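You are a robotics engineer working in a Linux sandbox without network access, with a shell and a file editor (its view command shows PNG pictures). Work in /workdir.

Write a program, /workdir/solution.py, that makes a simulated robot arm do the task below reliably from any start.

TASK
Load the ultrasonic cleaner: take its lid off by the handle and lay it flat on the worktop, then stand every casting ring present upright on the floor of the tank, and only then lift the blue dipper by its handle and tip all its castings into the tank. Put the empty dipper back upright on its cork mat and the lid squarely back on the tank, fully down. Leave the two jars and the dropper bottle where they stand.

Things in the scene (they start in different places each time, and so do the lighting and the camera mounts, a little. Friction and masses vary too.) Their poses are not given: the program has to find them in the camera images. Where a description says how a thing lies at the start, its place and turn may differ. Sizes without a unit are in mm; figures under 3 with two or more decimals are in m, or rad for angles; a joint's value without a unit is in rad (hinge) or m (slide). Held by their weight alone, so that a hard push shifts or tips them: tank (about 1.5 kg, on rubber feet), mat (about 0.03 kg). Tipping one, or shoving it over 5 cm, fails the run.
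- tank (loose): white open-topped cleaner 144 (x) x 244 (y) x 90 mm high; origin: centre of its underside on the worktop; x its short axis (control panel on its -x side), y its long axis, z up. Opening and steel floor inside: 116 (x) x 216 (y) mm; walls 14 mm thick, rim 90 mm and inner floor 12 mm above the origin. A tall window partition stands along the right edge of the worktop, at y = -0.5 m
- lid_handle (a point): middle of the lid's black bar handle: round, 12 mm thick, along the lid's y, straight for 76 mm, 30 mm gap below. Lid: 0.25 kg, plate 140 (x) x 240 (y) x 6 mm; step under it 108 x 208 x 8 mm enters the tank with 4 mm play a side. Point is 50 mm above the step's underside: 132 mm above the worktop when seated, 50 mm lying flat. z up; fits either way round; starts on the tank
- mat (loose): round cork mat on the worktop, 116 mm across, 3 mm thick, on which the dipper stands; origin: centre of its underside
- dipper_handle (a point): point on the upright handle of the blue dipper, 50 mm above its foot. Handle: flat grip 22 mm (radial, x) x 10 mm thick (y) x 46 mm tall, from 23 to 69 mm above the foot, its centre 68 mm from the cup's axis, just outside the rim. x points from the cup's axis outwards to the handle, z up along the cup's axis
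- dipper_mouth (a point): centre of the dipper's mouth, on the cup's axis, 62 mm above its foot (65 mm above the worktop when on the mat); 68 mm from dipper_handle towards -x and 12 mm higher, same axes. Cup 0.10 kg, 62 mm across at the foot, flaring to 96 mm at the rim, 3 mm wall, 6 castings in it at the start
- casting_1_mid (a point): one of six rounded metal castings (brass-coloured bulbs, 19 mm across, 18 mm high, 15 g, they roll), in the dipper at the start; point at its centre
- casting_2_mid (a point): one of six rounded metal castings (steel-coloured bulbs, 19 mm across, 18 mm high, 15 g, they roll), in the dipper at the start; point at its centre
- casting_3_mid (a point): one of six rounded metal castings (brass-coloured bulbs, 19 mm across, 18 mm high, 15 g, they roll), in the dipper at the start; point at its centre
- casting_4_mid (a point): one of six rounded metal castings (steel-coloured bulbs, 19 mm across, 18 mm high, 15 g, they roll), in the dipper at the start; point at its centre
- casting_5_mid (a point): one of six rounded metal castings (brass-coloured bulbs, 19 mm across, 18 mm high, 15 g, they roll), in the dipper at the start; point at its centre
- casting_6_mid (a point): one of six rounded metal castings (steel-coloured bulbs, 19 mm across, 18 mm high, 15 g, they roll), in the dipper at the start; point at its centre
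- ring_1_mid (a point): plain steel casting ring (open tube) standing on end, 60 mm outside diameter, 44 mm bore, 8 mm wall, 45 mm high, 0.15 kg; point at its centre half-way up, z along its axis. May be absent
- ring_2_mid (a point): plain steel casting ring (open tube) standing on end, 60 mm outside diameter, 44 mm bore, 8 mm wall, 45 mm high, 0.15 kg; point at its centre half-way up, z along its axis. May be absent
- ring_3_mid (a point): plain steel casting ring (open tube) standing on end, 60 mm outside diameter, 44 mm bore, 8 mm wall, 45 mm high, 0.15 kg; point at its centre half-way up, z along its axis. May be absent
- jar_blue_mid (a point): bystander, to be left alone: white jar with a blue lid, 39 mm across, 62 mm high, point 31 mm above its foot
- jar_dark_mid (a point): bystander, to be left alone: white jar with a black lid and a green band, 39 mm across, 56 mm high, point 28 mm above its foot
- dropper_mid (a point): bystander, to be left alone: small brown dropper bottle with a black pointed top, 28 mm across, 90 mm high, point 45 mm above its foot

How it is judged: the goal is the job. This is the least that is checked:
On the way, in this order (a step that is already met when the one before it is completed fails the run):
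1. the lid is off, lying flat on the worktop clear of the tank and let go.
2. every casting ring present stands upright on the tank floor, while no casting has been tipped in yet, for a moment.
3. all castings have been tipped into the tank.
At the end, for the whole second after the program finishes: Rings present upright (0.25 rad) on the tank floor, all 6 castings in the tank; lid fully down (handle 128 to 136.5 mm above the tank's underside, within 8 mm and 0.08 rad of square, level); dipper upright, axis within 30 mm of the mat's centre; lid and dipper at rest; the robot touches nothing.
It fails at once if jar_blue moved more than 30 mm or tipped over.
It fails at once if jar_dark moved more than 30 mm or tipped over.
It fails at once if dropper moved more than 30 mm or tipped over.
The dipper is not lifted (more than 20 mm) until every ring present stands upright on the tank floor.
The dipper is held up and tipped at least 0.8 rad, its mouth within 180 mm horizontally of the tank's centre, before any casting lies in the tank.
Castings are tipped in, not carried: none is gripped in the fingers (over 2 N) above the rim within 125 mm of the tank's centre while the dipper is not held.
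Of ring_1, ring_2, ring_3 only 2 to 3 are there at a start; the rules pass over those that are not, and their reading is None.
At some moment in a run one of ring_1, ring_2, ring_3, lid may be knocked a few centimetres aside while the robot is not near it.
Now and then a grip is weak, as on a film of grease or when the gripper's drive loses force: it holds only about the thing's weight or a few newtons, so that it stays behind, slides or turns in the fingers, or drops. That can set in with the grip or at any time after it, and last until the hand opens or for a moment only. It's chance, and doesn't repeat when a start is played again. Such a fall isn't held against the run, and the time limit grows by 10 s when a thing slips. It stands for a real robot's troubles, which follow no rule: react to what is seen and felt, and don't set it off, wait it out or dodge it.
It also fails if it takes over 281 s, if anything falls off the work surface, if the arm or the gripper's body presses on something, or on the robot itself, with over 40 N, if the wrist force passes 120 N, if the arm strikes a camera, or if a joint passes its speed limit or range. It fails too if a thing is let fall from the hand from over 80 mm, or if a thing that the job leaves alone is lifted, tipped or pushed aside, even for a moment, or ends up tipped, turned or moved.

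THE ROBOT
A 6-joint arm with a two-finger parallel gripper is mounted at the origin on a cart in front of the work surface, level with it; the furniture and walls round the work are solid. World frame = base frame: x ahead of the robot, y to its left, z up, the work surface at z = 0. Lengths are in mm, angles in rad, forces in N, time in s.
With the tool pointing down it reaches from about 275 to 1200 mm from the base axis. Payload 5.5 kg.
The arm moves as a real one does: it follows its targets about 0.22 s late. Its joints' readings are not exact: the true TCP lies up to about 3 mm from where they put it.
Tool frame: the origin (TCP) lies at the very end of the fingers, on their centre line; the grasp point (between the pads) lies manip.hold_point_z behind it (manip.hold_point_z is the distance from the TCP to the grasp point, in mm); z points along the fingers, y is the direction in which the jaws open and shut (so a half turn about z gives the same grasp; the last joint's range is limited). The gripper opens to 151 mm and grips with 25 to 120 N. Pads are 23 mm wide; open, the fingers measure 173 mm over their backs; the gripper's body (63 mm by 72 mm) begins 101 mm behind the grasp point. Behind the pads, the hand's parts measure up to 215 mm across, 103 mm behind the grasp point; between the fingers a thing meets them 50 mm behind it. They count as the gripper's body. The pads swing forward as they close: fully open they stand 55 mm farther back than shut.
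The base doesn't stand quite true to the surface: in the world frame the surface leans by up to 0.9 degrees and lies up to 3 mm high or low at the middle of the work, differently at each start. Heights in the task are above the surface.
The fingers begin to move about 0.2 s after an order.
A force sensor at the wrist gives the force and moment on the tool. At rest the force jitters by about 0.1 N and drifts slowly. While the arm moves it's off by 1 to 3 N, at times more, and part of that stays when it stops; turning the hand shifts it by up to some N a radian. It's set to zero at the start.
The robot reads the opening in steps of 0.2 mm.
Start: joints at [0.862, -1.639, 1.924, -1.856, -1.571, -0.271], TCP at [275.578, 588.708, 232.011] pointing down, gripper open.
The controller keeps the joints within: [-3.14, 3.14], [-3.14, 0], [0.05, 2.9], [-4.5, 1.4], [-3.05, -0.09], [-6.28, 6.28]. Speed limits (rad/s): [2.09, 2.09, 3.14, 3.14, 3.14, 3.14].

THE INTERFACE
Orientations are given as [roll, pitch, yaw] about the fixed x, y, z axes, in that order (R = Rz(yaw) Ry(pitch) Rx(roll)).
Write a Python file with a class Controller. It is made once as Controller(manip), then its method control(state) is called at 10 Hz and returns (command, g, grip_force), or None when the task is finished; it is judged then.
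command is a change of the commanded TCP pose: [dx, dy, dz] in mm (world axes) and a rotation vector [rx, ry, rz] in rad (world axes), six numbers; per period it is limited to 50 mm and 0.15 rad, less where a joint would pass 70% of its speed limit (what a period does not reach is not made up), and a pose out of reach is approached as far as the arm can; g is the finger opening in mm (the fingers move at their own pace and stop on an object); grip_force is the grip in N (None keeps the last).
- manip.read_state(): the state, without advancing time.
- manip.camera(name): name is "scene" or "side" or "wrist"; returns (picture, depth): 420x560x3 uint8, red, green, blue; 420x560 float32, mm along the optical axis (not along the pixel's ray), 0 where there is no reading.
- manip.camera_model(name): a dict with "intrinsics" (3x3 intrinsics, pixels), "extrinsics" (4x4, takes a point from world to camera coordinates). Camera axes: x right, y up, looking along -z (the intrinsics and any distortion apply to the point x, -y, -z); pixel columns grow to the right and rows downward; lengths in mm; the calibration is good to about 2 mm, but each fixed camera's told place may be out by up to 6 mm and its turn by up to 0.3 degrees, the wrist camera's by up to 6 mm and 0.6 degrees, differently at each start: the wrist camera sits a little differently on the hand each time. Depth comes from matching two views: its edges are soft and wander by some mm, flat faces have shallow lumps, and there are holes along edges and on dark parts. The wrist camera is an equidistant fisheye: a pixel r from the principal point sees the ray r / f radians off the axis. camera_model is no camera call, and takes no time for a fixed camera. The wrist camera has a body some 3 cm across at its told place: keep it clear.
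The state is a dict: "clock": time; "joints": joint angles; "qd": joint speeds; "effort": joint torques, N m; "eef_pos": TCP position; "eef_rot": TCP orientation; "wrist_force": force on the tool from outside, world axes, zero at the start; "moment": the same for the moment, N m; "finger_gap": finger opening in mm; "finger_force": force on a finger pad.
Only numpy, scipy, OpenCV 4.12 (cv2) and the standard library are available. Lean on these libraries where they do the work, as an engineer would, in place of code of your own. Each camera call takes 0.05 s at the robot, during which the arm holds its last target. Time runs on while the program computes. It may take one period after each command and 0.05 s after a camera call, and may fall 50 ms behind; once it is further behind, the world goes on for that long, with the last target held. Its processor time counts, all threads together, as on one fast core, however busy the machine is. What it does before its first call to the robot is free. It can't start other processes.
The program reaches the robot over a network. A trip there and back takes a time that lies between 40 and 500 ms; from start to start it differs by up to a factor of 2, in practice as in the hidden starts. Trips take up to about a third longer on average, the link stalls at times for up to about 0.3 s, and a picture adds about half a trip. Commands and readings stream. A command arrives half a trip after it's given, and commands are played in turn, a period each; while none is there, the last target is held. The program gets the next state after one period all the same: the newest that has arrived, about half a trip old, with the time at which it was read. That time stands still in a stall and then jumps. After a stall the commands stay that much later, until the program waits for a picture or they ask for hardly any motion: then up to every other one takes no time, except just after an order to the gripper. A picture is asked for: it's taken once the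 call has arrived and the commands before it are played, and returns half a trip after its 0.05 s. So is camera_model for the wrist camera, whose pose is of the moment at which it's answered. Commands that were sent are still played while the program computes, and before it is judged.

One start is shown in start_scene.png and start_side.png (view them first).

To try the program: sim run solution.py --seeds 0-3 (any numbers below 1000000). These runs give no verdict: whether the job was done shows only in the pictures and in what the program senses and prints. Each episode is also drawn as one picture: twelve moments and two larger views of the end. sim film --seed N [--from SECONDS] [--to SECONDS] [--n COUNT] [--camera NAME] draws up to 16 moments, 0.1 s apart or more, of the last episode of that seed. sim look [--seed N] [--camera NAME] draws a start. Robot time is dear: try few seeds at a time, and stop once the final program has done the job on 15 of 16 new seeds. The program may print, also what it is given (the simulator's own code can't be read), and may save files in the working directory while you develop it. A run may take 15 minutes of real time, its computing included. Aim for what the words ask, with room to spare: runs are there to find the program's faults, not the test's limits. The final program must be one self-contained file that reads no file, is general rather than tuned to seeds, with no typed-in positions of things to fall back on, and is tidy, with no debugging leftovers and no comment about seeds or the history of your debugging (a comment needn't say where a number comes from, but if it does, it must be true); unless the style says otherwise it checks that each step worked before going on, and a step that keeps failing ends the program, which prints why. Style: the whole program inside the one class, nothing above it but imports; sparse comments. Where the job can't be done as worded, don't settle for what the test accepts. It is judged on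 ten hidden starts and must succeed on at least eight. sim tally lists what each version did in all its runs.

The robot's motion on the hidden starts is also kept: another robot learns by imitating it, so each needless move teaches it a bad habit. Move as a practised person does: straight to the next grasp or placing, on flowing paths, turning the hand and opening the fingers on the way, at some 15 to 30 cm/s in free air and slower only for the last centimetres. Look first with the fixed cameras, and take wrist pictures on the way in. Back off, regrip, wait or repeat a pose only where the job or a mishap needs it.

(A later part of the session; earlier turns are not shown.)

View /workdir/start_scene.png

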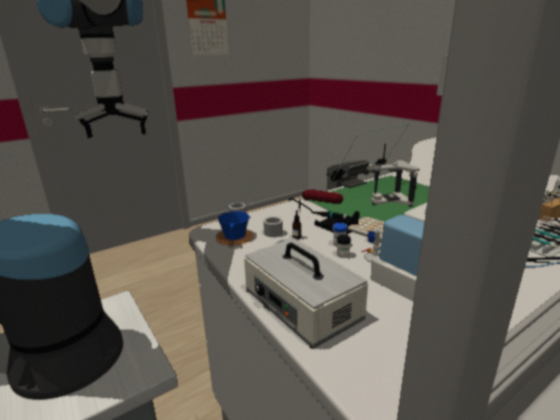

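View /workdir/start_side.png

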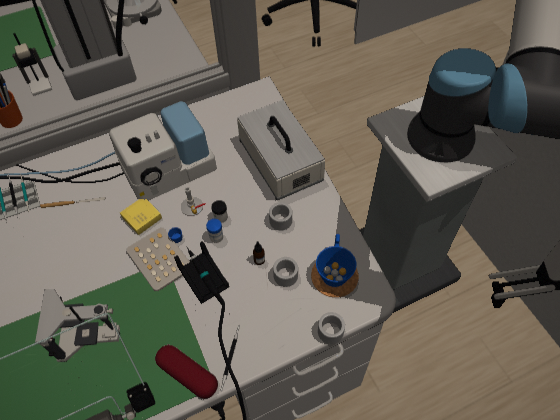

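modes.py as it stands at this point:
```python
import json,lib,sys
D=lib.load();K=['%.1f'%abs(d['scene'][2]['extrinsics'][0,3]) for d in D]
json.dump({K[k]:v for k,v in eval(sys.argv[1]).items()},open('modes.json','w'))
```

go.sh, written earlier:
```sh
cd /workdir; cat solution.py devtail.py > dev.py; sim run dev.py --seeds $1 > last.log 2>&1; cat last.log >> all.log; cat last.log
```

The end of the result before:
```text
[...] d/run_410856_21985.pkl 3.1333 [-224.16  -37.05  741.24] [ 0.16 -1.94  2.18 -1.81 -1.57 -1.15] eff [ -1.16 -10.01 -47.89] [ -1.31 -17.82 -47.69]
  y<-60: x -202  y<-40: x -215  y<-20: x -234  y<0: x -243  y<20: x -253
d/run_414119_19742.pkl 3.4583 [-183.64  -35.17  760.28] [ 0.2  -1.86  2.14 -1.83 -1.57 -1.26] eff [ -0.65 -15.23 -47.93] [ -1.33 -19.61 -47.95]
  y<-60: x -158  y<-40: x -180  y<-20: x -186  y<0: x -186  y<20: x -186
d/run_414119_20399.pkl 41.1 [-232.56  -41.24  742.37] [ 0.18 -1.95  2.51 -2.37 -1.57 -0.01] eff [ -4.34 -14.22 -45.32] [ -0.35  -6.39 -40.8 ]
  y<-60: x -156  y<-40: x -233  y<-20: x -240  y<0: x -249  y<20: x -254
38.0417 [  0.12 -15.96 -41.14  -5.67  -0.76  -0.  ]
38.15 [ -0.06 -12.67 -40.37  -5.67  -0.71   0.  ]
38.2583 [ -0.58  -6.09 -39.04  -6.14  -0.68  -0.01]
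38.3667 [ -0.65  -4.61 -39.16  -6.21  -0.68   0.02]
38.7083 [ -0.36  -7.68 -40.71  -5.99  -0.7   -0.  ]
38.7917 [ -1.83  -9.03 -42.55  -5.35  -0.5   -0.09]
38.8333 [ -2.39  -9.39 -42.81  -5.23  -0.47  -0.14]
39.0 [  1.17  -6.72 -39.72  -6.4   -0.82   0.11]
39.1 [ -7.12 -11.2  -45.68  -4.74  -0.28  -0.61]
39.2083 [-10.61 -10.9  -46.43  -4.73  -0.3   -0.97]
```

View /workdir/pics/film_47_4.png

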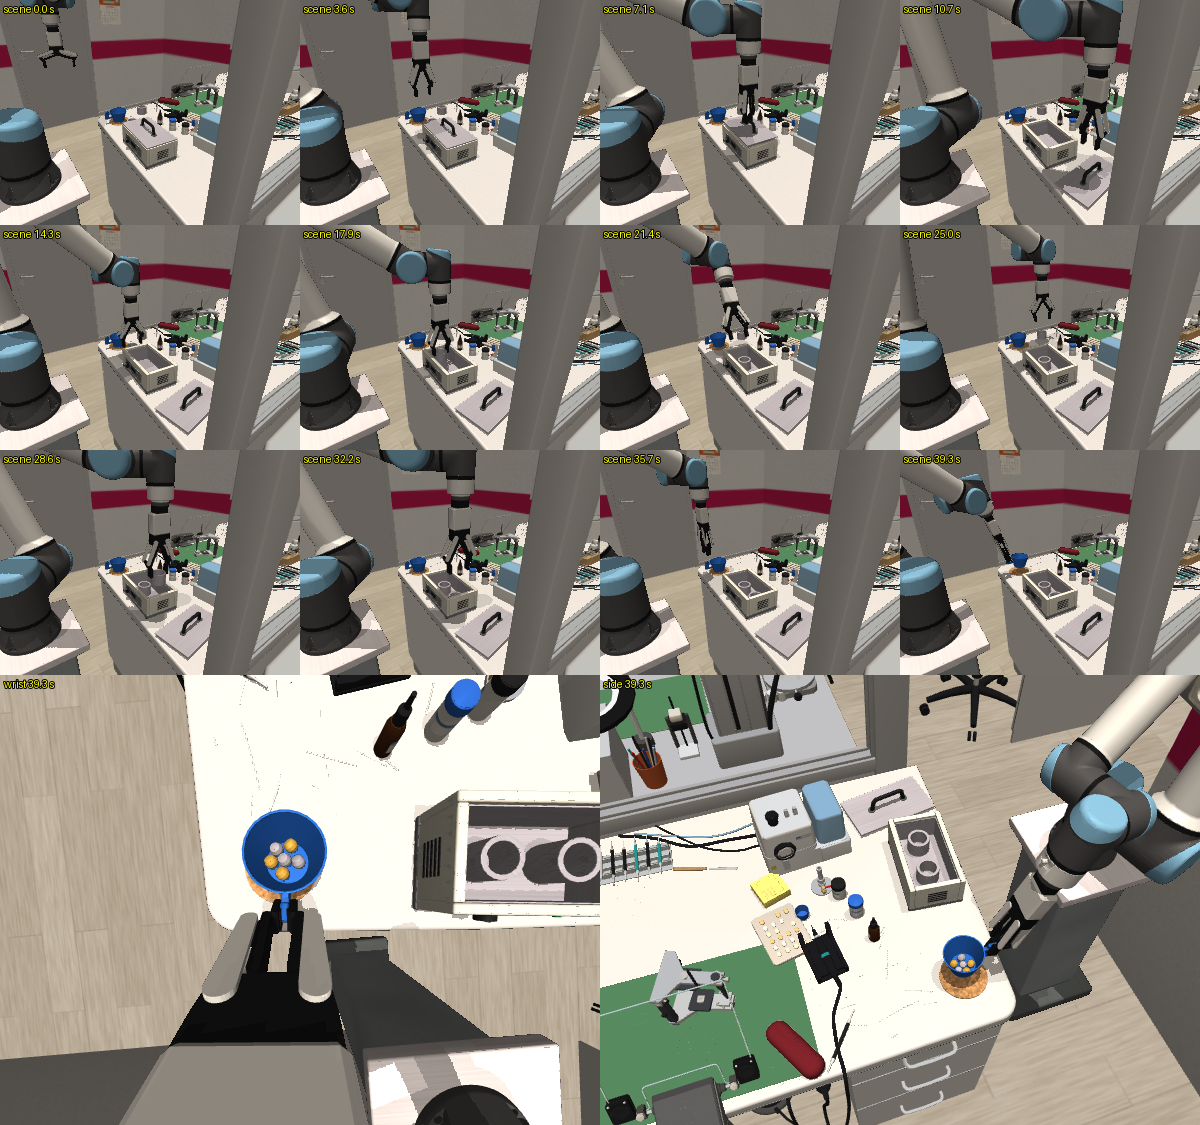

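```bash
cd /workdir && python3 modes.py "{}"; cat -n solution.py | sed -n 1,480p
```

```bash
cd /workdir && cat -n solution.py | sed -n 481,920p
```

```bash
cd /workdir && cat -n solution.py | sed -n 921,1400p
```

```bash
cd /workdir && cat dry.py dryx.py devtail.py go.sh ed.py; sim tally
```

```text
     1	import itertools
     2	from types import SimpleNamespace
     3	
     4	import cv2
     5	import numpy as np
     6	from scipy import ndimage
     7	from scipy.optimize import least_squares
     8	from scipy.spatial.transform import Rotation
     9	
    10	
    11	class Controller:
    12	    """Loads the ultrasonic cleaner: lid off, rings in, castings poured, lid on.
    13	
    14	    Planning is done in a frame levelled on the worktop. A hand pose is
    15	    [x, y, z, yaw, pitch], pitch 0 pointing down; a thing's pose is
    16	    [x, y, z, yaw] of the middle of its underside.
    17	    """
    18	
    19	    class Failure(Exception):
    20	        """A step that keeps failing."""
    21	
    22	    TRIES = 4
    23	    PERIOD = 0.1
    24	    SPEED, CREEP, ACCEL = 270.0, 55.0, 700.0
    25	    LEVER = np.array([1, 1, 1, 210, 210.0])  # weighs turning against travel
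    26	    JOINT_SPEED = 0.55 * np.array([2.09, 2.09, 3.14, 3.14, 3.14, 3.14])
    27	    JOINT_LOW = np.array([-3.0, -3.0, 0.35, -4.3, -2.65, -6.1])
    28	    JOINT_HIGH = np.array([3.0, -0.1, 2.7, 1.2, -0.5, 6.1])
    29	
    30	    CELL, MAP_ORIGIN, MAP_SHAPE = 5.0, np.array([280.0, -540.0]), (196, 204)
    31	    PARTITION_Y = -500.0
    32	
    33	    RIM, FLOOR, LID_SEAT, LID_BAR, LID_DEPTH = 90.0, 12.0, 82.0, 50.0, 20.0
    34	    RING_GRASP, RING_OPEN, RING_RELEASE = 22.0, 88.0, 69.0
    35	    MAT, POUR_TIP = 3.0, 1.75
    36	    LIGHT_GRIP, FIRM_GRIP, BUMP = 27.0, 80.0, 28.0
    37	
    38	    # Edges of the open hand in the tool frame; the dark side is on their right in the picture.
    39	    HAND_EDGES = np.array([
    40	        [11.7, -84.6, -87.9, 11.8, -84.7, -61.0], [10.5, -86.8, -54.7, 10.8, -78.0, -55.9],
    41	        [9.8, -75.6, -55.4, -3.2, -75.5, -55.6], [12.6, -52.4, -106.1, 12.2, -35.2, -111.4],
    42	        [11.5, -28.1, -113.0, 12.6, -14.0, -118.9], [7.4, -8.6, -122.5, 7.0, -8.3, -128.4],
    43	        [7.0, 8.7, -127.1, 8.6, 8.3, -122.7], [12.5, 15.0, -118.5, 12.0, 32.0, -112.2],
    44	        [12.6, 38.0, -111.0, 12.5, 58.2, -104.1], [-3.3, 75.1, -58.0, 9.8, 75.7, -56.3],
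    45	        [11.9, 78.1, -58.3, 12.2, 84.5, -57.6], [10.5, 86.3, -63.3, 8.9, 87.5, -88.1],
    46	        [19.3, 15.7, -144.9, 14.5, 15.9, -147.6], [15.4, 22.3, -154.7, 15.3, 25.6, -154.8],
    47	        [15.7, -16.3, -149.9, 14.7, -16.1, -144.9], [15.2, -23.9, -154.6, 15.1, -21.3, -154.1],
    48	        [0.3, -43.6, -194.9, 14.6, -35.1, -168.0], [13.7, 34.8, -166.4, -6.4, 38.3, -170.0],
    49	        [-6.2, -104.1, -126.2, 3.7, -106.6, -124.0], [1.8, 104.9, -125.8, -6.9, 104.2, -126.6],
    50	    ])
    51	
    52	    def __init__(self, manip):
    53	        self.manip = manip
    54	        self.steps = self.job()
    55	        self.state = None
    56	        self.gap, self.grip = 151.0, 40.0
    57	        self.surface = np.eye(4)
    58	        self.cameras = {}
    59	        self.cells = self.MAP_ORIGIN + self.CELL * (np.indices(self.MAP_SHAPE).transpose(1, 2, 0) + 0.5)
    60	        self.heights = np.zeros(self.MAP_SHAPE, np.float32)
    61	        self.bare = np.zeros(self.MAP_SHAPE, bool)
    62	        self.void = np.zeros(self.MAP_SHAPE, bool)
    63	        self.inside = []
    64	        self.lid_tilt = np.zeros(2)
    65	        self.mat = self.lost = None
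    66	
    67	    def control(self, state):
    68	        self.state = state
    69	        try:
    70	            return next(self.steps, None)
    71	        except self.Failure as why:
    72	            print(f"Stopped at {state['clock']:.1f} s: {why}")
    73	            return None
    74	
    75	    # ------------------------------------------------------------------ the job
    76	
    77	    def job(self):
    78	        self.survey()
    79	        yield from self.remove_lid()
    80	        yield from self.load_rings()
    81	        yield from self.pour_castings()
    82	        yield from self.replace_lid()
    83	        yield from self.check_dipper()
    84	        print(f"Done at {self.state['clock']:.1f} s")
    85	
    86	    def note(self, text):
    87	        print(f"{self.state['clock']:.1f} s: {text}")
    88	
    89	    def survey(self):
    90	        self.sent = self.hand_matrix()
    91	        shots = {}
    92	        for name in ("scene", "side", "wrist"):
    93	            shots[name] = self.manip.camera(name)
    94	            self.add_camera(name)
    95	        self.calibrate_wrist(shots["wrist"][0])
    96	        planes = {name: self.fit_plane(self.make_view(name, *shot, level=False)) for name, shot in shots.items()}
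    97	        tilt = (2 * planes["wrist"][:2] + planes["side"][:2] + planes["scene"][:2]) / 4
    98	        self.surface = self.plane_frame([*tilt, planes["wrist"][2]])
    99	        hand = np.linalg.inv(self.surface) @ self.sent
   100	        self.pose = np.array([*hand[:3, 3], np.arctan2(hand[1, 0], hand[0, 0]), 0.0])
   101	
   102	        scene, side, wrist = (self.make_view(name, *shot) for name, shot in shots.items())
   103	        behind = wrist.cloud[wrist.seen & (wrist.cloud[..., 0] < -200) & (wrist.cloud[..., 2] > -400)]
   104	        self.wall = np.median(behind[:, 0]) if len(behind) > 500 else -np.inf
   105	        self.update_map(scene)
   106	        self.update_map(side)
   107	        self.tank = self.spot_tank(side)
   108	        self.dipper = self.spot_dipper(side)
   109	        if self.tank is None or self.dipper is None:
   110	            raise self.Failure("the side camera does not show the tank and the dipper")
   111	        self.lid = self.tank + [0, 0, self.LID_SEAT, 0]
   112	        self.dipper_spotted = self.dipper
   113	        self.rings = self.spot_rings(side)
   114	        if not self.rings:
   115	            raise self.Failure("the side camera shows no ring")
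   116	        self.ring_home = self.rings[0]
   117	
   118	    # ------------------------------------------------------------------ the lid
   119	
   120	    def remove_lid(self):
   121	        yield from self.inspect_lid(relevel=True)
   122	        if not self.lid_tilt.any():
   123	            self.tank = self.lid - [0, 0, self.LID_SEAT, 0]
   124	        self.lid_place = self.choose_lid_place()
   125	        for _ in range(self.TRIES):
   126	            if (yield from self.move_lid(self.lid_place)):
   127	                return
   128	            yield from self.inspect_lid()
   129	            clear = not (self.footprint(self.lid, 70, 120) & self.footprint(self.tank, 92, 142)).any()
   130	            if clear and self.lid[2] < 5 and not self.lid_tilt.any():
   131	                self.paint_lid(self.tank, False)
   132	                self.paint_lid(self.lid, True)
   133	                return
   134	        raise self.Failure("the lid could not be laid on the worktop")
   135	
   136	    def replace_lid(self):
   137	        correction = np.zeros(2)
   138	        yield from self.inspect_lid()
   139	        for attempt in range(self.TRIES + 2):
   140	            tilt = np.linalg.norm(self.lid_tilt)
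   141	            if tilt > 0.12 or (attempt == 3 and self.lid[2] > 40):
   142	                self.note("laying the lid down to start afresh")
   143	                if (yield from self.move_lid(self.lid_place)):
   144	                    yield from self.inspect_tank()
   145	                correction = np.zeros(2)
   146	            else:
   147	                if tilt > 0.02 and np.linalg.norm(self.lid[:2] - self.tank[:2]) < 6:
   148	                    correction += 2 * self.lid_tilt / tilt  # its step is caught on the rim at the high side
   149	                # The hand faces the way it did when it measured the tank, so that the arm's errors cancel.
   150	                over = self.to_world(correction + [46 * self.lid_tilt[0], 0], self.tank)
   151	                yield from self.move_lid(np.array([*over, self.tank[2] + self.LID_SEAT, self.tank[3]]))
   152	            view = yield from self.inspect_lid()
   153	            if self.lid_is_seated(view):
   154	                return
   155	            self.note("the lid is not seated")
   156	        raise self.Failure("the lid does not go down on the tank")
   157	
   158	    def lid_grasp(self, lid, tilt=(0, 0)):
   159	        handle = np.array([*lid[:2], lid[2] + self.LID_BAR, lid[3] + np.pi / 2, -np.arcsin(tilt[1])])
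   160	        return self.backed(handle, 12 * abs(tilt[0]) - self.LID_DEPTH)
   161	
   162	    def inspect_lid(self, relevel=False):
   163	        """Goes to just above the lid's handle and measures the lid from there."""
   164	        hover = self.raised(self.lid_grasp(self.lid), 80)
   165	        yield from self.travel(hover, gap=56, first=self.rise_after_loss(hover[2] - 15))
   166	        view = yield from self.look(relevel=relevel)
   167	        found = self.find_lid(view, self.lid)
   168	        if found is None:
   169	            raise self.Failure("the lid is not to be seen")
   170	        self.lid, self.lid_tilt = found
   171	        return view
   172	
   173	    def move_lid(self, place):
   174	        if abs(self.lid_tilt[0]) > 0.25:
   175	            self.gap = 36
   176	        yield from self.approach(self.lid_grasp(self.lid, self.lid_tilt))
   177	        if not (yield from self.close(12, self.LIGHT_GRIP)):
   178	            return False
   179	        self.paint_lid(self.lid, False)
   180	        yield from self.travel(self.raised(self.lid_grasp(place), 0.5), load="lid", land=True)
   181	        if not self.holding():
   182	            self.note("the lid slipped out")
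   183	            self.lid = np.array([*self.lost[:2], self.LID_SEAT + 5, self.lost[3] - np.pi / 2])
   184	            return False
   185	        yield from self.release(44)
   186	        self.lid = place.copy()
   187	        self.paint_lid(place, True)
   188	        return abs(self.pose[2] - self.lid_grasp(place)[2]) < 25
   189	
   190	    def choose_lid_place(self):
   191	        """The nearest bare patch of worktop that takes the lid with room round it."""
   192	        bare = ~ndimage.binary_opening(~self.bare, np.ones((2, 2)))
   193	        # The plate is wider than the step it rests on, so it may come right up to the worktop's edge.
   194	        bare |= ndimage.binary_dilation(bare, iterations=4) & ndimage.binary_dilation(self.void, iterations=3)
   195	        bare &= ~self.footprint(self.tank, 80, 130) & (self.heights < 30)
   196	        room = ndimage.distance_transform_edt(bare).astype(np.float32) * self.CELL
   197	        span = self.CELL * (np.indices((57, 57)).transpose(1, 2, 0) - 28)
   198	        distance = np.linalg.norm(self.cells - self.lid[:2], axis=2)
   199	        options = []
   200	        for turn in np.radians(np.arange(-105, 76, 15)):
   201	            yaw = self.lid[3] + turn
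   202	            kernel = (np.abs(self.to_local(span, [0, 0, 0, yaw])) <= [70, 120]).all(2)
   203	            margin = cv2.erode(room, kernel.astype(np.uint8), borderValue=0)
   204	            cost = np.where(margin >= 15, distance + 40 * abs(turn) - 12 * np.minimum(margin, 35), np.inf)
   205	            for i in np.argsort(cost, axis=None)[:90:15]:
   206	                if np.isfinite(cost.flat[i]):
   207	                    options.append((cost.flat[i], np.array([*self.cells.reshape(-1, 2)[i], self.tank[2], yaw])))
   208	        for _, place in sorted(options, key=lambda option: option[0]):
   209	            grasp = self.lid_grasp(place)
   210	            if self.arm_is_free(np.array([grasp, self.raised(grasp, 100)])):
   211	                return place
   212	        raise self.Failure("there is no room for the lid on the worktop")
   213	
   214	    # ------------------------------------------------------------------ the rings
   215	
   216	    def load_rings(self):
   217	        expected = len(self.rings)
   218	        for _ in range(3 + 2 * self.TRIES):
   219	            if self.rings:
   220	                self.rings.sort(key=lambda ring: np.linalg.norm(ring[:2] - self.tank[:2]))
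   221	                picked = yield from self.pick_ring(self.rings.pop(0))
   222	                if picked is None:
   223	                    expected -= 1
   224	                elif picked:
   225	                    yield from self.place_ring()
   226	                continue
   227	            view = yield from self.inspect_tank()
   228	            yield from self.gather_rings(view, self.tank, [self.ring_home], fallen=len(self.inside) < max(expected, 2))
   229	            if not self.rings and len(self.inside) < 3:
   230	                side = self.make_view("side", *self.manip.camera("side"))
   231	                self.rings = [ring for ring in self.spot_rings(side) if not self.over_tank(ring)]
   232	                if not self.rings and len(self.inside) < max(expected, 2):
   233	                    self.rings = self.find_fallen_rings(side, self.ring_home, 350)[:1]
   234	                    if not self.rings:
   235	                        raise self.Failure("a ring is neither standing in the tank nor to be seen")
   236	            if not self.rings:
   237	                return
   238	            expected = len(self.inside) + len(self.rings)
   239	        raise self.Failure("the rings could not all be stood in the tank")
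   240	
   241	    def pick_ring(self, ring):
   242	        """True with the ring in hand, False if it is queued again, None if there is no ring."""
   243	        grasp = self.ring_grasp(ring)
   244	        hover = grasp + [-15 * np.cos(grasp[3]), -15 * np.sin(grasp[3]), 105, 0, 0]
   245	        yield from self.travel(hover, gap=self.RING_OPEN)
   246	        view = yield from self.look()
   247	        found = self.find_rings(view, ring, 90)
   248	        for other in self.rings:
   249	            if len(found) > 1 or (found and np.linalg.norm(found[0][:2] - other[:2]) < 20):
   250	                found = sorted(found, key=lambda r: np.linalg.norm(r[:2] - other[:2]))
   251	                found = found[np.linalg.norm(found[0][:2] - other[:2]) < 20:]
   252	        if not found:
   253	            self.note("no ring stands here")
   254	            queued = len(self.rings)
   255	            yield from self.gather_rings(view, ring, [ring])
   256	            return False if len(self.rings) > queued else None
   257	        self.ring_home = min(found, key=lambda r: np.linalg.norm(r[:2] - ring[:2]))
   258	        yield from self.approach(self.ring_grasp(self.ring_home))
   259	        if not (yield from self.close(60, self.LIGHT_GRIP)):
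   260	            self.rings.append(self.ring_home)
   261	            return False
   262	        self.heights[self.disc(self.ring_home, 42)] = 0
   263	        return True
   264	
   265	    def place_ring(self):
   266	        slot = self.choose_slot()
   267	        along = -50 if slot is None else self.to_local(slot[:2], self.tank)[1] - 20
   268	        yield from self.travel(self.over_floor([0, along], 123), load="ring")
   269	        if self.holding():
   270	            view = yield from self.look()
   271	        if self.holding():
   272	            self.measure_tank(view)
   273	            sag, slot = self.ring_sag(view), self.choose_slot(view)
   274	            if slot is None:
   275	                yield from self.make_room(sag)
   276	                return
   277	            yield from self.approach(self.raised(slot, sag), load="ring")
   278	        if self.holding():
   279	            yield from self.release(self.RING_RELEASE)
   280	            self.inside.append(slot[:4])
   281	            return
   282	        self.note("a ring slipped out")
   283	        spot = self.lost
   284	        if self.over_tank(spot):
   285	            view = yield from self.inspect_tank()
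   286	        else:
   287	            hover = np.array([*spot[:2], 165, spot[3], 0])
   288	            yield from self.travel(hover, gap=self.RING_OPEN, first=self.rise_after_loss(150))
   289	            view = yield from self.look()
   290	        yield from self.gather_rings(view, spot, [self.ring_home])
   291	
   292	    def gather_rings(self, view, near, places, fallen=True):
   293	        """Queues the rings seen on the worktop, and sets a fallen one on end."""
   294	        for ring in self.find_rings(view, near, 200):
   295	            if not self.over_tank(ring) and all(np.linalg.norm(ring[:2] - r[:2]) > 45 for r in self.rings):
   296	                self.rings.append(ring)
   297	                return
   298	        if fallen:
   299	            for ring in self.find_fallen_rings(view, near, 200)[:1]:
   300	                yield from self.right_ring(ring, places[0])
   301	
   302	    def right_ring(self, ring, place):
   303	        """Turns a ring that lies on its side upright; one in the tank is first laid on the worktop."""
   304	        self.note("a ring lies on its side")
   305	        boxed = self.over_tank(ring)
   306	        place = place if boxed else ring
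   307	        self.heights[self.disc(ring, 48) & (self.heights < 75)] = 0
   308	        body = self.body_points(None)
   309	
   310	        def cheapest(height, spot, yaws, pitch, depth):
   311	            poses = np.array([[*spot[:2], height, self.nearest(yaw, self.pose[3], 2 * np.pi), pitch] for yaw in yaws])
   312	            poses = self.backed(poses, -depth)
   313	            costs = [abs(pose[3] - self.pose[3]) + np.maximum(overlap + 5, 0) for pose, overlap
   314	                     in zip(poses, self.overlap(poses, body, 5))]
   315	            for k in np.argsort(costs):
   316	                if self.arm_is_free(np.array([poses[k], self.raised(poses[k], 80)])):
   317	                    return poses[k]
   318	            raise self.Failure("a fallen ring is out of reach")
   319	
   320	        pitch, depth = (0.0, 10) if boxed else (np.pi / 4, 14)
   321	        grasp = cheapest(ring[2] + 30, ring, ring[3] + np.array([0, np.pi]), pitch, depth)
   322	        width = 60
   323	        if boxed and abs(self.wrap(ring[3] - self.tank[3], np.pi)) < np.pi / 4:
   324	            width, grasp[3] = 45, self.nearest(ring[3] + np.pi / 2, self.pose[3], np.pi)
   325	        opening = width + (12 if boxed else 26)
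   326	        yield from self.travel(grasp, gap=opening, land=True)
   327	        if (yield from self.close(width, 60)):
   328	            goal = cheapest(place[2] + (31.5 if boxed else 24.5), place, np.arange(12) * np.pi / 6, -pitch, depth)
   329	            yield from self.travel(goal, load="fallen ring", land=True)
   330	            yield from self.release(width + 20)
   331	        self.rings.append(np.array([*place[:2], 0, 0]))
   332	
   333	    def make_room(self, sag):
   334	        """Puts the ring in hand back, and slides those in the tank up to its far end by their bores."""
   335	        self.note("the rings in the tank leave no room")
   336	        yield from self.travel(self.raised(self.ring_grasp(self.ring_home), sag + 1), load="ring", land=True)
   337	        yield from self.release(self.RING_OPEN)
   338	        self.rings.append(self.ring_home)
   339	        self.heights[self.disc(self.ring_home, 30)] = 45
   340	        yield from self.inspect_tank(gap=1)
   341	        places = sorted((self.to_local(ring[:2], self.tank) for ring in self.inside), key=lambda xy: -xy[1])
   342	        self.inside = []
   343	        for k, at in enumerate(places):
   344	            goal = np.array([0, 74 - 63.0 * k])
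   345	            way = goal - at
   346	            if way[1] > 4:
   347	                yield from self.travel(self.over_floor(at, 24), land=True)
   348	                pushed = goal + 5 * way / np.linalg.norm(way)
   349	                yield from self.follow(self.blend([self.pose, self.over_floor(pushed, 24)]), land=True)
   350	                yield from self.follow(self.blend([self.pose, self.over_floor(goal, 24), self.over_floor(goal, 60)]))
   351	                at = goal
   352	            self.inside.append(self.over_floor(at, 0)[:4])
   353	
   354	    def ring_grasp(self, ring):
   355	        """A grasp across the ring, turned so that fingers and links keep off its neighbours."""
   356	        near = self.disc(ring, 130) & ~self.disc(ring, 43) & (self.heights > 20)
   357	        cells, tall = self.cells[near], self.heights[near] > 52
   358	        goal = self.tank[3] + np.pi / 2
   359	        options = []
   360	        for yaw in goal + np.radians(np.arange(-90, 91, 10)):
   361	            local = np.abs(self.to_local(cells, [*ring[:3], yaw]))
   362	            half = np.where(tall[:, None], [24, self.RING_OPEN / 2 + 33], [12, self.RING_OPEN / 2 + 12])
   363	            room = np.linalg.norm(np.maximum(local - half, 0), axis=1).min(initial=20)
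   364	            options.append((room - 3 * abs(yaw - goal) - 3 * abs(yaw - self.pose[3]), yaw))
   365	        return np.array([*ring[:2], ring[2] + self.RING_GRASP, max(options)[1], 0])
   366	
   367	    def over_floor(self, xy, height):
   368	        """The hand over a point of the tank's floor, its jaws across the tank."""
   369	        return np.array([*self.to_world(xy, self.tank), self.tank[2] + self.FLOOR + height, self.tank[3] + np.pi / 2, 0])
   370	
   371	    def over_tank(self, pose):
   372	        return (np.abs(self.to_local(pose[:2], self.tank)) < [72, 122]).all()
   373	
   374	    def choose_slot(self, view=None):
   375	        """Where the next ring goes on the tank's centre line: packed from the far end, the last one roomily."""
   376	        slots = np.column_stack([np.zeros(153), np.arange(76, -77, -1)])
   377	        room = 78 - np.abs(slots[:, 1])
   378	        for ring in self.inside:
   379	            room = np.minimum(room, np.linalg.norm(slots - self.to_local(ring[:2], self.tank), axis=1) - 60)
   380	        if view is not None:
   381	            points = view.cloud[view.seen & (np.abs(view.cloud[..., 2] - 55) < 14)][::3]
   382	            local = self.to_local(points[:, :2], self.tank)
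   383	            local = local[np.abs(local[:, 1]) < 98]
   384	            room[(np.linalg.norm(local - slots[:, None], axis=2) < 27).sum(1) > 25] = 0
   385	        if room.max() < 2:
   386	            return None
   387	        best = np.minimum(room, 5).argmax() if self.rings else len(room) - 1 - np.minimum(room, 10)[::-1].argmax()
   388	        return self.over_floor(slots[best], self.RING_GRASP + 0.5)
   389	
   390	    def inspect_tank(self, gap=None):
   391	        """Looks into the tank with the hand empty."""
   392	        gap = gap or self.RING_RELEASE
   393	        yield from self.travel(self.over_floor([0, -85], 153), gap=gap, first=self.rise_after_loss(150))
   394	        view = yield from self.look()
   395	        self.inside = []
   396	        self.measure_tank(view, whole=True)
   397	        return view
   398	
   399	    def measure_tank(self, view, whole=False):
   400	        tank = self.find_tank(view)
   401	        if tank is None:
   402	            raise self.Failure("the open tank is not to be seen")
   403	        if whole or np.linalg.norm(tank[:2] - self.tank[:2]) > 3:
   404	            self.tank = tank
   405	        self.tank[2] = tank[2]
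   406	        found = self.find_rings(view, self.tank, 90, in_tank=True)
   407	        self.inside.sort(key=lambda old: min((np.linalg.norm(old[:2] - ring[:2]) for ring in found), default=0))
   408	        self.inside = found + self.inside[len(found):]
   409	
   410	    # ------------------------------------------------------------------ the dipper
   411	
   412	    def pour_castings(self):
   413	        yield from self.pick_dipper()
   414	        tip = self.POUR_TIP
   415	        for _ in range(self.TRIES):
   416	            arc = self.choose_pour(tip)
   417	            offsets = np.linalg.norm((arc - self.pose) * self.LEVER, axis=1)
   418	            arc = arc[min(offsets.argmin() + 1, len(arc) - 1):] if offsets.min() < 50 else arc
   419	            tipped = yield from self.travel(arc[0], load="dipper", then=arc[1:])
   420	            yield from self.hold(2 * tipped)
   421	            empty = yield from self.inspect_cup()
   422	            if empty is None:
   423	                raise self.Failure("the dipper fell before it was seen to be empty")
   424	            if tipped and empty:
   425	                yield from self.return_dipper(self.choose_pour(tip)[-2::-1])
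   426	                return
   427	            self.note("castings are left in the dipper" if tipped else "the dipper shifted in the fingers")
   428	            tip += 0.12 * tipped
   429	        raise self.Failure("the dipper does not empty")
   430	
   431	    def pick_dipper(self):
   432	        """Takes the dipper by its handle and lifts it just clear, to see that it does not turn in the fingers."""
   433	        for _ in range(self.TRIES):
   434	            self.choose_lean(self.dipper)
   435	            hover = self.unlean(self.hand_for_cup(self.dipper) + [0, 0, 80, 0, -0.3])
   436	            yield from self.travel(hover, gap=42)
   437	            dipper = self.find_dipper((yield from self.look()), self.dipper)
   438	            if dipper is None:
   439	                raise self.Failure("the dipper is not to be seen standing")
   440	            self.dipper = dipper
   441	            self.mat = dipper if self.mat is None else self.mat
   442	            self.choose_lean(dipper)
   443	            grasp, planned = self.hand_for_cup(dipper), self.carry
   444	            yield from self.approach(grasp)
   445	            if not (yield from self.close(10, self.FIRM_GRIP)):
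   446	                continue
   447	            yield from self.follow(self.blend([self.pose, self.raised(grasp, 22)]))
   448	            seen = (yield from self.inspect_cup()) is not None
   449	            if seen and abs(self.carry[0] - planned[0]) < 0.1 and np.abs(self.carry - planned).max() < 8:
   450	                self.heights[self.disc(dipper, 62) | self.disc(grasp, 35)] = 0
   451	                return
   452	            self.note("the dipper slipped in the fingers")
   453	            if self.holding():
   454	                yield from self.follow(self.blend([self.pose, self.raised(grasp, 1)]), land=True)
   455	            yield from self.release(42)
   456	        raise self.Failure("the dipper cannot be gripped firmly")
   457	
   458	    def return_dipper(self, way_back=()):
   459	        """Stands the dipper on its mat; if it hangs askew, by rolling it upright about the edge of its foot."""
   460	        for _ in range(self.TRIES):
   461	            carry = self.carry
   462	            self.choose_lean(self.mat)
   463	            lean, self.carry = min(self.carry[0] + 0.03, carry[0]), carry
   464	            pads = carry[1:] - self.manip.hold_point_z * np.array([np.sin(carry[0]), -np.cos(carry[0])])
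   465	            tips = np.linspace(carry[0] - lean, 0, 5)
   466	            poses = self.cup_path(self.mat[:3] + [0, 0, 0.7], self.wrap(self.mat[3] + np.pi), [31, 0], tips, pads)
   467	            poses[:, :2] += self.to_world([-31, 0], self.mat) - self.mat[:2]
   468	            poses[:, 4] = lean
   469	            poses = self.backed(poses, -self.manip.hold_point_z)
   470	            if (yield from self.travel(poses[0], load="dipper", first=way_back, land=True)):
   471	                if tips[0] > 0.05:
   472	                    self.grip = self.LIGHT_GRIP
   473	                    yield from self.follow(self.blend(poses), land=True)
   474	                break
   475	            self.note("the dipper shifted in the fingers")
   476	            if (yield from self.inspect_cup()) is None:
   477	                raise self.Failure("the dipper fell")
   478	            way_back = ()
   479	        else:
   480	            raise self.Failure("the dipper keeps slipping")
```

```text
   481	        yield from self.release(42)
   482	        self.dipper = self.mat
   483	        self.heights[self.disc(self.mat, 52) | self.disc(self.pose, 15)] = 72
   484	
   485	    def check_dipper(self):
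   486	        for _ in range(self.TRIES):
   487	            dipper = self.spot_dipper(self.make_view("side", *self.manip.camera("side")))
   488	            if dipper is None:
   489	                raise self.Failure("the dipper is not to be seen standing")
   490	            if np.linalg.norm(dipper[:2] - self.dipper_spotted[:2]) < 20:
   491	                return
   492	            self.note("the dipper is off its mat")
   493	            self.dipper = dipper
   494	            yield from self.pick_dipper()
   495	            yield from self.return_dipper()
   496	            yield from self.travel(self.raised(self.lid_grasp(self.lid), 80))
   497	        raise self.Failure("the dipper does not stay on its mat")
   498	
   499	    def choose_lean(self, dipper):
   500	        """Leaning the hand back at the grasp, as far as the elbow allows, keeps it high when pouring.
   501	
   502	        carry holds that lean, and the TCP's place ahead of and above the middle of the cup's foot.
   503	        """
   504	        for lean in np.arange(0.41, -0.35, -0.04):
   505	            depth = self.manip.hold_point_z
   506	            self.carry = np.array([lean, depth * np.sin(lean) - 69, 50 - depth * np.cos(lean)])
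   507	            grasp = self.hand_for_cup(dipper)
   508	            if self.arm_is_free(np.array([grasp, self.raised(grasp, 20)])):
   509	                return
   510	        raise self.Failure("the arm cannot reach the dipper's handle")
   511	
   512	    def hand_for_cup(self, dipper):
   513	        return self.cup_path(dipper[:3], self.wrap(dipper[3] + np.pi), [0, 0], np.zeros(1), self.carry[1:])[0]
   514	
   515	    def cup_path(self, pivot, heading, about, tips, point):
   516	        """Poses of a point of the cup while it tips forward about another, held at the pivot."""
   517	        ahead, up = np.subtract(point, about)
   518	        reach = ahead * np.cos(tips) + up * np.sin(tips)
   519	        return np.column_stack([pivot[0] + reach * np.cos(heading), pivot[1] + reach * np.sin(heading),
   520	                                pivot[2] + up * np.cos(tips) - ahead * np.sin(tips),
   521	                                np.full_like(tips, heading), self.carry[0] - tips])
   522	
   523	    def choose_pour(self, tip):
   524	        """Hand poses that tip the cup about its lip, low over the middle of the tank."""
   525	        tips = np.linspace(0.7, tip, 9)
   526	        options = []
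   527	        for heading, rise in itertools.product(np.arange(-0.8, 1.55, 0.15), (0, 15, 30, 50, 75)):
   528	            lip = self.tank[:3] + [-20 * np.cos(heading), -20 * np.sin(heading), self.RIM + 14]
   529	            arc = self.cup_path(lip, heading, [48, 62], tips, self.carry[1:])
   530	            arc[:, 2] += np.maximum(62 * np.cos(tips) - 17 * np.sin(tips), 0)
   531	            arc[:, 2] += np.interp(tips, [0.7, 1.3, 1.5, tip], [18, 0, 0, rise])
   532	            options.append((abs(heading - self.pose[3]) + rise / 8, arc))
   533	        body = self.body_points(None)
   534	        for _, arc in sorted(options, key=lambda option: option[0]):
   535	            if self.arm_is_free(arc) and self.overlap(arc, body, 20).max() < -20:
   536	                return arc
   537	        raise self.Failure("the arm has no room to tip the dipper")
   538	
   539	    def inspect_cup(self):
   540	        """Measures how the cup hangs in the hand; says whether it is empty, or None if it is gone."""
   541	        yield from self.hold(3)
   542	        rgb, depth = self.manip.camera("wrist")
   543	        self.state = self.manip.read_state()
   544	        self.felt = self.state
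   545	        if not self.holding():
   546	            return None
   547	        return self.measure_cup(rgb, depth)
   548	
   549	    # ------------------------------------------------------------------ motion
   550	
   551	    def command(self, pose):
   552	        self.pose = np.array(pose, float)
   553	        target = np.eye(4)
   554	        target[:3, :3], target[:3, 3] = self.axes(self.pose), self.pose[:3]
   555	        target = self.surface @ target
   556	        turn = Rotation.from_matrix(target[:3, :3] @ self.sent[:3, :3].T).as_rotvec()
   557	        step = np.r_[target[:3, 3] - self.sent[:3, 3], turn]
   558	        self.sent = target
   559	        return step, self.gap, self.grip
   560	
   561	    def hold(self, periods):
   562	        for _ in range(periods):
   563	            yield self.command(self.pose)
   564	
   565	    def close(self, width, force):
   566	        """Grips a thing of the given width, or opens again if the grip is not firm."""
   567	        opening, before = self.gap, self.state
   568	        self.gap, self.grip, self.width, self.lost = 0.0, force, width, None
   569	        resting = 0
   570	        for _ in range(30):
   571	            yield self.command(self.pose)
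   572	            gap = self.state["finger_gap"]
   573	            if self.state["clock"] > before["clock"]:
   574	                resting = (resting + 1) * (gap < width + 5 and abs(gap - before["finger_gap"]) < 1)
   575	            before = self.state
   576	            if not self.holding() or resting > 3:
   577	                break
   578	            if gap < width + 5 and self.state["finger_force"] > 0.7 * force:
   579	                return True
   580	        self.note(f"no firm grip: gap {gap:.1f} mm, {self.state['finger_force']:.0f} N")
   581	        yield from self.release(opening)
   582	        return False
   583	
   584	    def release(self, gap):
   585	        yield from self.hold(1)
   586	        self.gap, self.lost = gap, None
   587	        enough = min(gap - 1, self.state["finger_gap"] + 5)
   588	        for _ in range(25):
   589	            yield self.command(self.pose)
   590	            if self.state["finger_gap"] >= enough:
   591	                return
   592	        raise self.Failure("the gripper does not open")
   593	
   594	    def holding(self):
   595	        if self.state["finger_gap"] > max(self.width - 10, 4):
   596	            return True
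   597	        if self.lost is None:
   598	            hand = np.linalg.inv(self.surface) @ self.hand_matrix()
   599	            yaw = self.nearest(np.arctan2(hand[1, 0], hand[0, 0]), self.pose[3], 2 * np.pi)
   600	            self.lost = np.array([*hand[:3, 3], yaw])
   601	        return False
   602	
   603	    def grip_changed(self):
   604	        return (abs(self.state["finger_gap"] - self.felt["finger_gap"]) > 0.7
   605	                or abs(self.state["finger_force"] - self.felt["finger_force"]) > 0.1 * self.grip)
   606	
   607	    def rise_after_loss(self, height):
   608	        """A dropped thing is not on the map, so the hand first rises clear of it."""
   609	        lost, self.lost = self.lost, None
   610	        return [] if lost is None else [self.raised(self.pose, max(height - self.pose[2], 0))]
   611	
   612	    def approach(self, goal, load=None):
   613	        """Comes down on the goal, lined up for the last centimetres."""
   614	        lined_up = self.raised(goal, 80 if load else 50)
   615	        path = self.blend([self.pose, self.unlean(lined_up), goal])
   616	        return (yield from self.follow(path, load, land=True))
   617	
   618	    def travel(self, goal, load=None, gap=None, land=False, first=(), then=()):
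   619	        """Flows up, across and down to the goal, no higher than the things on the way need."""
   620	        start = first[-1] if len(first) else self.pose
   621	        body = self.body_points(load)
   622	        lift, bulge = np.array([0.0, 0.0, 40.0 * land]), 0.0
   623	        for _ in range(20):
   624	            leave, arrive = self.unlean(self.raised(start, lift[0])), self.unlean(self.raised(goal, lift[2]))
   625	            keys = [start, leave, self.unlean((leave + arrive) / 2 + [bulge, 0, lift[1], 0, 0]), arrive, goal]
   626	            path = self.blend(keys)[::3]
   627	            away = np.array([np.linalg.norm((path - end)[:, [0, 1, 3]] * [1, 1, 120], axis=1) for end in (start, goal)])
   628	            depth = np.where(away.min(0) > 3, self.overlap(path, body, 10) + 12, 0)
   629	            squeeze = np.where(away.min(0) > 30, -self.elbow_room(path), 0).max()
   630	            if depth.max() <= 0 and squeeze <= 0:
   631	                break
   632	            bulge = min(bulge + 15 * (squeeze > 0), 90)
   633	            if depth.max() > 0:
   634	                progress = away[0, depth.argmax()] / away[:, depth.argmax()].sum()
   635	                share = np.array([1 - progress, 1.6 * min(progress, 1 - progress), progress])
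   636	                lift += min(depth.max() + 4, 60) * share / (share @ share)
   637	        path = self.blend([self.pose, *first, *keys, *then])
   638	        return (yield from self.follow(path, load, land, gap))
   639	
   640	    def blend(self, keys):
   641	        """A dense path through the key poses with its corners rounded."""
   642	        points = [np.asarray(keys[0]) * self.LEVER]
   643	        for key in keys[1:]:
   644	            if np.linalg.norm(key * self.LEVER - points[-1]) > 0.5:
   645	                points.append(key * self.LEVER)
   646	        if len(points) == 1:
   647	            return np.array([keys[0], keys[-1]])
   648	        curve, t = [points[0]], np.linspace(0, 1, 20)[:, None]
   649	        for i in range(1, len(points) - 1):
   650	            legs = np.array([points[i - 1], points[i + 1]]) - points[i]
   651	            lengths = np.linalg.norm(legs, axis=1)
   652	            sharpness = np.linalg.norm((legs / lengths[:, None]).sum(0))
   653	            most = np.where([i == 1, i == len(points) - 2], 0.9, 0.5)
   654	            ends = points[i] + legs * np.minimum(most, 64 / max(sharpness, 0.3) / lengths)[:, None]
   655	            curve.extend((1 - t) ** 2 * ends[0] + 2 * t * (1 - t) * points[i] + t ** 2 * ends[1])
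   656	        curve = np.array([*curve, points[-1]])
   657	        arc = np.r_[0, np.linalg.norm(np.diff(curve, axis=0), axis=1).cumsum()]
   658	        return self.resample(curve, arc, np.linspace(0, arc[-1], int(arc[-1] / 2) + 3)) / self.LEVER
   659	
   660	    def follow(self, path, load=None, land=False, gap=None):
   661	        """Plays a path within the speed limits; False if the load slips or the hand bumps on the way."""
   662	        steps = np.diff(path * self.LEVER, axis=0)
   663	        if len(steps) < 2:
   664	            return True
   665	        ds = np.linalg.norm(steps, axis=1).mean()
   666	        left = ds * np.arange(len(path))[::-1]
   667	        bend = np.r_[0, np.linalg.norm(np.diff(steps, axis=0), axis=1) / ds ** 2, 0]
   668	        joints = np.unwrap(self.solve_arm(path)[0], axis=0)
   669	        effort = (np.abs(np.gradient(joints, ds, axis=0)) / self.JOINT_SPEED).max(1)
   670	        speed = 1 / np.max([np.sqrt(ndimage.uniform_filter1d(bend, 7) / self.ACCEL + 1e-9), effort,
   671	                            np.full(len(path), 1 / self.SPEED)], axis=0)
   672	        if land:
   673	            speed[left < 12] = np.minimum(speed[left < 12], self.CREEP)
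   674	        if load:
   675	            speed[:4] = np.minimum(speed[:4], self.CREEP)
   676	        if load == "dipper":
   677	            pouring = (self.carry[0] - path[:, 4] > 1.1) & (np.gradient(path[:, 4]) < 0)
   678	            speed[pouring] = np.minimum(speed[pouring], 150)
   679	        speed[[0, -1]] = 0
   680	        gain = 2 * self.ACCEL * left
   681	        speed = np.sqrt(np.minimum(np.minimum.accumulate(speed ** 2 + gain) - gain,
   682	                                   np.minimum.accumulate((speed ** 2 - gain)[::-1])[::-1] + gain).clip(0))
   683	        times = np.r_[0, (2 * ds / (speed[1:] + speed[:-1])).cumsum()]
   684	        ticks = np.linspace(0, times[-1], int(np.ceil(times[-1] / self.PERIOD)) + 1)[1:]
   685	        for tick, pose in zip(ticks, self.resample(path, times, ticks)):
   686	            if gap is not None and tick > 0.45 * times[-1]:
   687	                self.gap = gap
   688	            yield self.command(pose)
   689	            if load and not self.holding() or load == "dipper" and self.grip_changed():
   690	                return False
   691	            if tick > 0.6 and np.linalg.norm(self.state["wrist_force"]) > self.BUMP:
   692	                yield from self.give_way()
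   693	                return False
   694	        return True
   695	
   696	    def give_way(self):
   697	        """Takes the target back to where the hand was stopped."""
   698	        self.note("the hand met something")
   699	        stopped = (np.linalg.inv(self.surface) @ self.hand_matrix())[:3, 3]
   700	        for pose in np.linspace(self.pose, [*stopped, *self.pose[3:]], 4)[1:]:
   701	            yield self.command(pose)
   702	
   703	    @staticmethod
   704	    def raised(pose, height):
   705	        return pose + [0, 0, height, 0, 0]
   706	
   707	    @staticmethod
   708	    def cup_to_tool(points, carry):
   709	        """Takes points (ahead, across, up) of the cup to the tool frame."""
   710	        c, s = np.cos(carry[0]), np.sin(carry[0])
   711	        return (points - [carry[1], 0, carry[2]]) @ np.array([[c, 0, s], [0, -1, 0], [s, 0, -c]])
   712	
   713	    @staticmethod
   714	    def resample(rows, at, wanted):
   715	        return np.column_stack([np.interp(wanted, at, column) for column in rows.T])
   716	
   717	    @staticmethod
   718	    def axes(pose):
   719	        angles = np.stack([np.full_like(pose[..., 3], np.pi), -pose[..., 4], pose[..., 3]], -1)
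   720	        return Rotation.from_euler("xyz", angles).as_matrix()
   721	
   722	    def backed(self, pose, distance):
   723	        moved = np.array(pose, float)
   724	        moved[..., :3] -= distance * self.axes(moved)[..., 2]
   725	        return moved
   726	
   727	    def solve_arm(self, poses):
   728	        """Joint angles, and points along the wrist and forearm, for hand poses."""
   729	        upper, fore, side, knuckle, hand, shoulder = 612.7, 571.55, 174.15, 119.85, 399.3, 180.7
   730	        axes = self.axes(poses)
   731	        x, z = axes[..., 0], axes[..., 2]
   732	        wrist = poses[:, :3] - hand * z
   733	        q1 = np.arctan2(wrist[:, 1], wrist[:, 0]) - np.arcsin(np.minimum(side / np.hypot(*wrist[:, :2].T), 1))
   734	        out = np.column_stack([np.cos(q1), np.sin(q1), 0 * q1])
   735	        across = np.cross([0, 0, 1], out)
   736	        link = np.cross(z, across)
   737	        link /= np.linalg.norm(link, axis=1, keepdims=True)
   738	        end = wrist - knuckle * link - side * across
   739	        r, h = (end * out).sum(1), end[:, 2] - shoulder
   740	        q3 = np.arccos(np.clip((r * r + h * h - upper ** 2 - fore ** 2) / (2 * upper * fore), -1, 1))
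   741	        q2 = -np.arctan2(h, r) - np.arctan2(fore * np.sin(q3), upper + fore * np.cos(q3))
   742	        q4 = -np.pi / 2 - np.arctan2(link[:, 2], (link * out).sum(1)) - q2 - q3
   743	        q5 = -np.arccos((z * across).sum(1))
   744	        q6 = np.arctan2((np.cross(link, x) * z).sum(1), (link * x).sum(1))
   745	        points = np.stack([wrist + 110 * z, wrist, wrist - 30 * z, end + side * across, end + 30 * across], 1)
   746	        return np.column_stack([q1, q2, q3, q4, q5, q6]), points
   747	
   748	    def arm_is_free(self, poses):
   749	        joints, points = self.solve_arm(poses)
   750	        if (joints < self.JOINT_LOW).any() or (joints > self.JOINT_HIGH).any():
   751	            return False
   752	        return (points[..., 2] - 70 > self.height_near(points, 70)).all() and self.elbow_room(poses).min() >= 0
   753	
   754	    def unlean(self, pose):
   755	        """A leaning pose tipped forward, if need be, to keep the elbow off the wall behind the robot."""
   756	        if pose[4] == 0:
   757	            return pose
   758	        tried = pose - np.outer(np.arange(0, 0.5, 0.03), [0, 0, 0, 0, 1])
   759	        return tried[np.minimum(self.elbow_room(tried), 5).argmax()]
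   760	
   761	    def elbow_room(self, poses):
   762	        joints = self.solve_arm(poses)[0]
   763	        elbow = 612.7 * np.cos(joints[:, 1]) * np.cos(joints[:, 0])
   764	        return elbow + np.minimum(20 * np.sin(joints[:, 0]), -235 * np.sin(joints[:, 0])) - 85 - self.wall
   765	
   766	    def body_points(self, load):
   767	        """Points on the outside of the hand, the wrist camera and the load, in the tool frame."""
   768	        def lattice(xs, ys, zs):
   769	            return np.array(list(itertools.product(xs, ys, zs)), float)
   770	
   771	        half = min(self.state["finger_gap"], 90) / 2
   772	        parts = [lattice([-12, 12], np.linspace(-half - 11, half + 11, 5), [0]),
   773	                 lattice([-24, 0, 24], np.linspace(-half - 33, half + 33, 7), [-60, -90, -120]),
   774	                 lattice([-36, 0, 36], [-36, 0, 36], [-150, -180, -210, -240]),
   775	                 self.mount[:3, 3] + lattice([-20, 20], [-20, 20], [-20, 20])]
   776	        circle = self.circle(12)
   777	        if load == "lid":
   778	            drop = self.LID_BAR - self.LID_DEPTH + 70 * abs(self.lid_tilt[0])
   779	            parts.append(lattice(np.linspace(-120, 120, 13), np.linspace(-70, 70, 8), [drop]))
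   780	        elif load == "dipper":
   781	            parts.append(self.cup_to_tool(np.vstack([31 * circle, 15 * circle, 48 * circle + [0, 0, 62]]), self.carry))
   782	        elif load:
   783	            parts.append(30 * circle + [0, 0, self.RING_GRASP])
   784	        return np.vstack(parts)
   785	
   786	    def overlap(self, poses, body, margin):
   787	        """For each pose, how far the body dips below the things within the margin of it."""
   788	        points = body @ self.axes(poses).transpose(0, 2, 1) + poses[:, None, :3]
   789	        return (self.height_near(points, margin) - points[..., 2]).max(1)
   790	
   791	    # ------------------------------------------------------------------ the map of the worktop
   792	
   793	    def cell_index(self, points):
   794	        index = ((points[..., :2] - self.MAP_ORIGIN) // self.CELL).astype(int)
   795	        return tuple(np.moveaxis(np.clip(index, 0, np.array(self.MAP_SHAPE) - 1), -1, 0))
   796	
   797	    def height_near(self, points, margin):
   798	        size = 2 * int(margin / self.CELL) + 1
   799	        # Depth reads slim things too low, so whatever stands up counts as tall as the dropper.
   800	        heights = np.where(self.heights > 24, np.maximum(self.heights, 90), self.heights)
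   801	        heights = cv2.dilate(heights, cv2.getStructuringElement(cv2.MORPH_ELLIPSE, (size, size)))
   802	        walled = (points[..., 1] - margin < self.PARTITION_Y) & (points[..., 0] + margin > self.MAP_ORIGIN[0])
   803	        found = heights[self.cell_index(points)]
   804	        return np.where(walled | (found > 330), 2000, found)
   805	
   806	    def update_map(self, view):
   807	        points = view.cloud[view.seen & view.solid]
   808	        far = self.MAP_ORIGIN + self.CELL * (np.array(self.MAP_SHAPE) - 1)
   809	        points = points[((points[:, :2] > self.MAP_ORIGIN + self.CELL) & (points[:, :2] < far)).all(1)
   810	                        & (points[:, 2] > -15) & (points[:, 2] < 450)]
   811	        tops = np.full(self.MAP_SHAPE, -99, np.float32)
   812	        np.maximum.at(tops, self.cell_index(points), points[:, 2])
   813	
   814	        rgb, height, seen = self.sample(view, self.cells, 0)
   815	        height = cv2.medianBlur(np.where(seen, height, np.float32(99)), 3)
   816	        lumps = 4 + 2 * (np.linalg.norm(self.cells - view.eye[:2, 3], axis=2) ** 2 + view.eye[2, 3] ** 2) / 1e6
   817	        table = (height < lumps) & (height > -1.6 * lumps)
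   818	        self.void |= height < -100
   819	        grey = rgb.mean(2) + 1
   820	        plain = np.median(rgb[table], axis=0)
   821	        tint = np.abs(rgb / grey[..., None] - plain / plain.mean()).max(2)
   822	        self.bare = np.where(table, (tint < 0.13) & (grey > 0.35 * plain.mean()), self.bare)
   823	        self.heights = np.where(table & (tops < 200), 0, np.maximum(self.heights, tops)).astype(np.float32)
   824	
   825	    def disc(self, pose, radius):
   826	        return np.linalg.norm(self.cells - pose[:2], axis=2) < radius
   827	
   828	    def footprint(self, pose, half_x, half_y):
   829	        return (np.abs(self.to_local(self.cells, pose)) < [half_x, half_y]).all(2)
   830	
   831	    def paint_lid(self, lid, present):
   832	        if present:
   833	            self.heights[self.footprint(lid, 70, 120)] = lid[2] + 14
   834	            self.heights[self.footprint(lid, 8, 60)] = lid[2] + 56
   835	        else:
   836	            self.heights[self.footprint(lid, 78, 128)] = 0
   837	            self.heights[self.footprint(self.tank, 74, 124)] = self.RIM
   838	
   839	    @staticmethod
   840	    def to_local(xy, pose):
   841	        c, s = np.cos(pose[3]), np.sin(pose[3])
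   842	        return (np.asarray(xy) - pose[:2]) @ np.array([[c, -s], [s, c]])
   843	
   844	    @staticmethod
   845	    def to_world(xy, pose):
   846	        c, s = np.cos(pose[3]), np.sin(pose[3])
   847	        return np.asarray(xy) @ np.array([[c, s], [-s, c]]) + pose[:2]
   848	
   849	    @staticmethod
   850	    def wrap(angle, period=2 * np.pi):
   851	        return (angle + period / 2) % period - period / 2
   852	
   853	    def nearest(self, angle, to, period):
   854	        return to + self.wrap(angle - to, period)
   855	
   856	    # ------------------------------------------------------------------ cameras
   857	
   858	    def hand_matrix(self):
   859	        hand = np.eye(4)
   860	        hand[:3, :3] = Rotation.from_euler("xyz", self.state["eef_rot"]).as_matrix()
   861	        hand[:3, 3] = self.state["eef_pos"]
   862	        return hand
   863	
   864	    def add_camera(self, name):
   865	        model = self.manip.camera_model(name)
   866	        focal, centre = model["intrinsics"][0, 0], model["intrinsics"][:2, 2]
   867	        flat = (np.indices((420, 560))[::-1].transpose(1, 2, 0) - centre) / focal
   868	        if name == "wrist":
   869	            angle = np.linalg.norm(flat, axis=2, keepdims=True) + 1e-9
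   870	            flat *= np.tan(angle) / angle
   871	        rays = np.dstack([flat[..., 0], -flat[..., 1], -np.ones((420, 560))]).astype(np.float32)
   872	        self.cameras[name] = SimpleNamespace(focal=focal, centre=centre, rays=rays, fisheye=name == "wrist",
   873	                                             eye=np.linalg.inv(model["extrinsics"]))
   874	
   875	    def calibrate_wrist(self, rgb):
   876	        """Corrects the wrist camera's told mount by the outline of the hand in its picture."""
   877	        camera = self.cameras["wrist"]
   878	        told = np.linalg.inv(self.hand_matrix()) @ camera.eye
   879	        ends = self.HAND_EDGES.reshape(-1, 2, 3)
   880	        points, tangents = self.along(ends, 6)
   881	
   882	        def mount(x):
   883	            eye = told.copy()
   884	            eye[:3, :3] = Rotation.from_rotvec(x[3:] / 200).as_matrix() @ told[:3, :3]
   885	            eye[:3, 3] += x[:3]
   886	            return eye
   887	
   888	        def pixels(x, shift=0.0):
   889	            return self.project(camera, mount(x), points + shift * tangents)
   890	
   891	        image = self.edge_image(rgb)
   892	        normals = self.normals(pixels, np.zeros(6))
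   893	        shifts = np.array(list(itertools.product(np.arange(-9, 9.1, 1.5), np.arange(-9, 9.1, 1.5), range(-9, 10, 3))))
   894	        tried = self.project(camera, told, points - shifts[:, None])
   895	        contrast = self.pick(image, tried + 2.5 * normals) - self.pick(image, tried - 2.5 * normals)
   896	        start = np.r_[shifts[contrast.clip(-0.5, 0.5).sum(1).argmax()], 0, 0, 0]
   897	        x, agree = self.snap(image, pixels, start, [5, 5, 5, 1.5, 1.5, 1.5], (6, 3, 2), signed=True)
   898	        if agree < 0.5:
   899	            raise self.Failure("the wrist camera does not show the hand")
   900	        self.mount = mount(x)
   901	
   902	    def look(self, relevel=False):
   903	        """A wrist picture, taken once the arm has come to rest, and entered on the map."""
   904	        for waited in range(20):
   905	            if waited > 2 and np.abs(self.hand_matrix() - self.sent)[:3].max(0) @ [150, 0, 150, 1] < 3.5:
   906	                break
   907	            yield self.command(self.pose)
   908	        shot = self.manip.camera("wrist")
   909	        self.state = self.manip.read_state()
   910	        self.sent = self.hand_matrix() if waited == 19 else self.sent
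   911	        if relevel:
   912	            self.surface = self.surface @ self.plane_frame(self.fit_plane(self.make_view("wrist", *shot, level=False)))
   913	            self.pose[:3] = (np.linalg.inv(self.surface) @ self.sent)[:3, 3]
   914	        view = self.make_view("wrist", *shot)
   915	        self.update_map(view)
   916	        return view
   917	
   918	    def make_view(self, name, rgb, depth, level=True):
   919	        """A picture with its point cloud, set so that the worktop in it lies at z = 0."""
   920	        camera = self.cameras[name]
```

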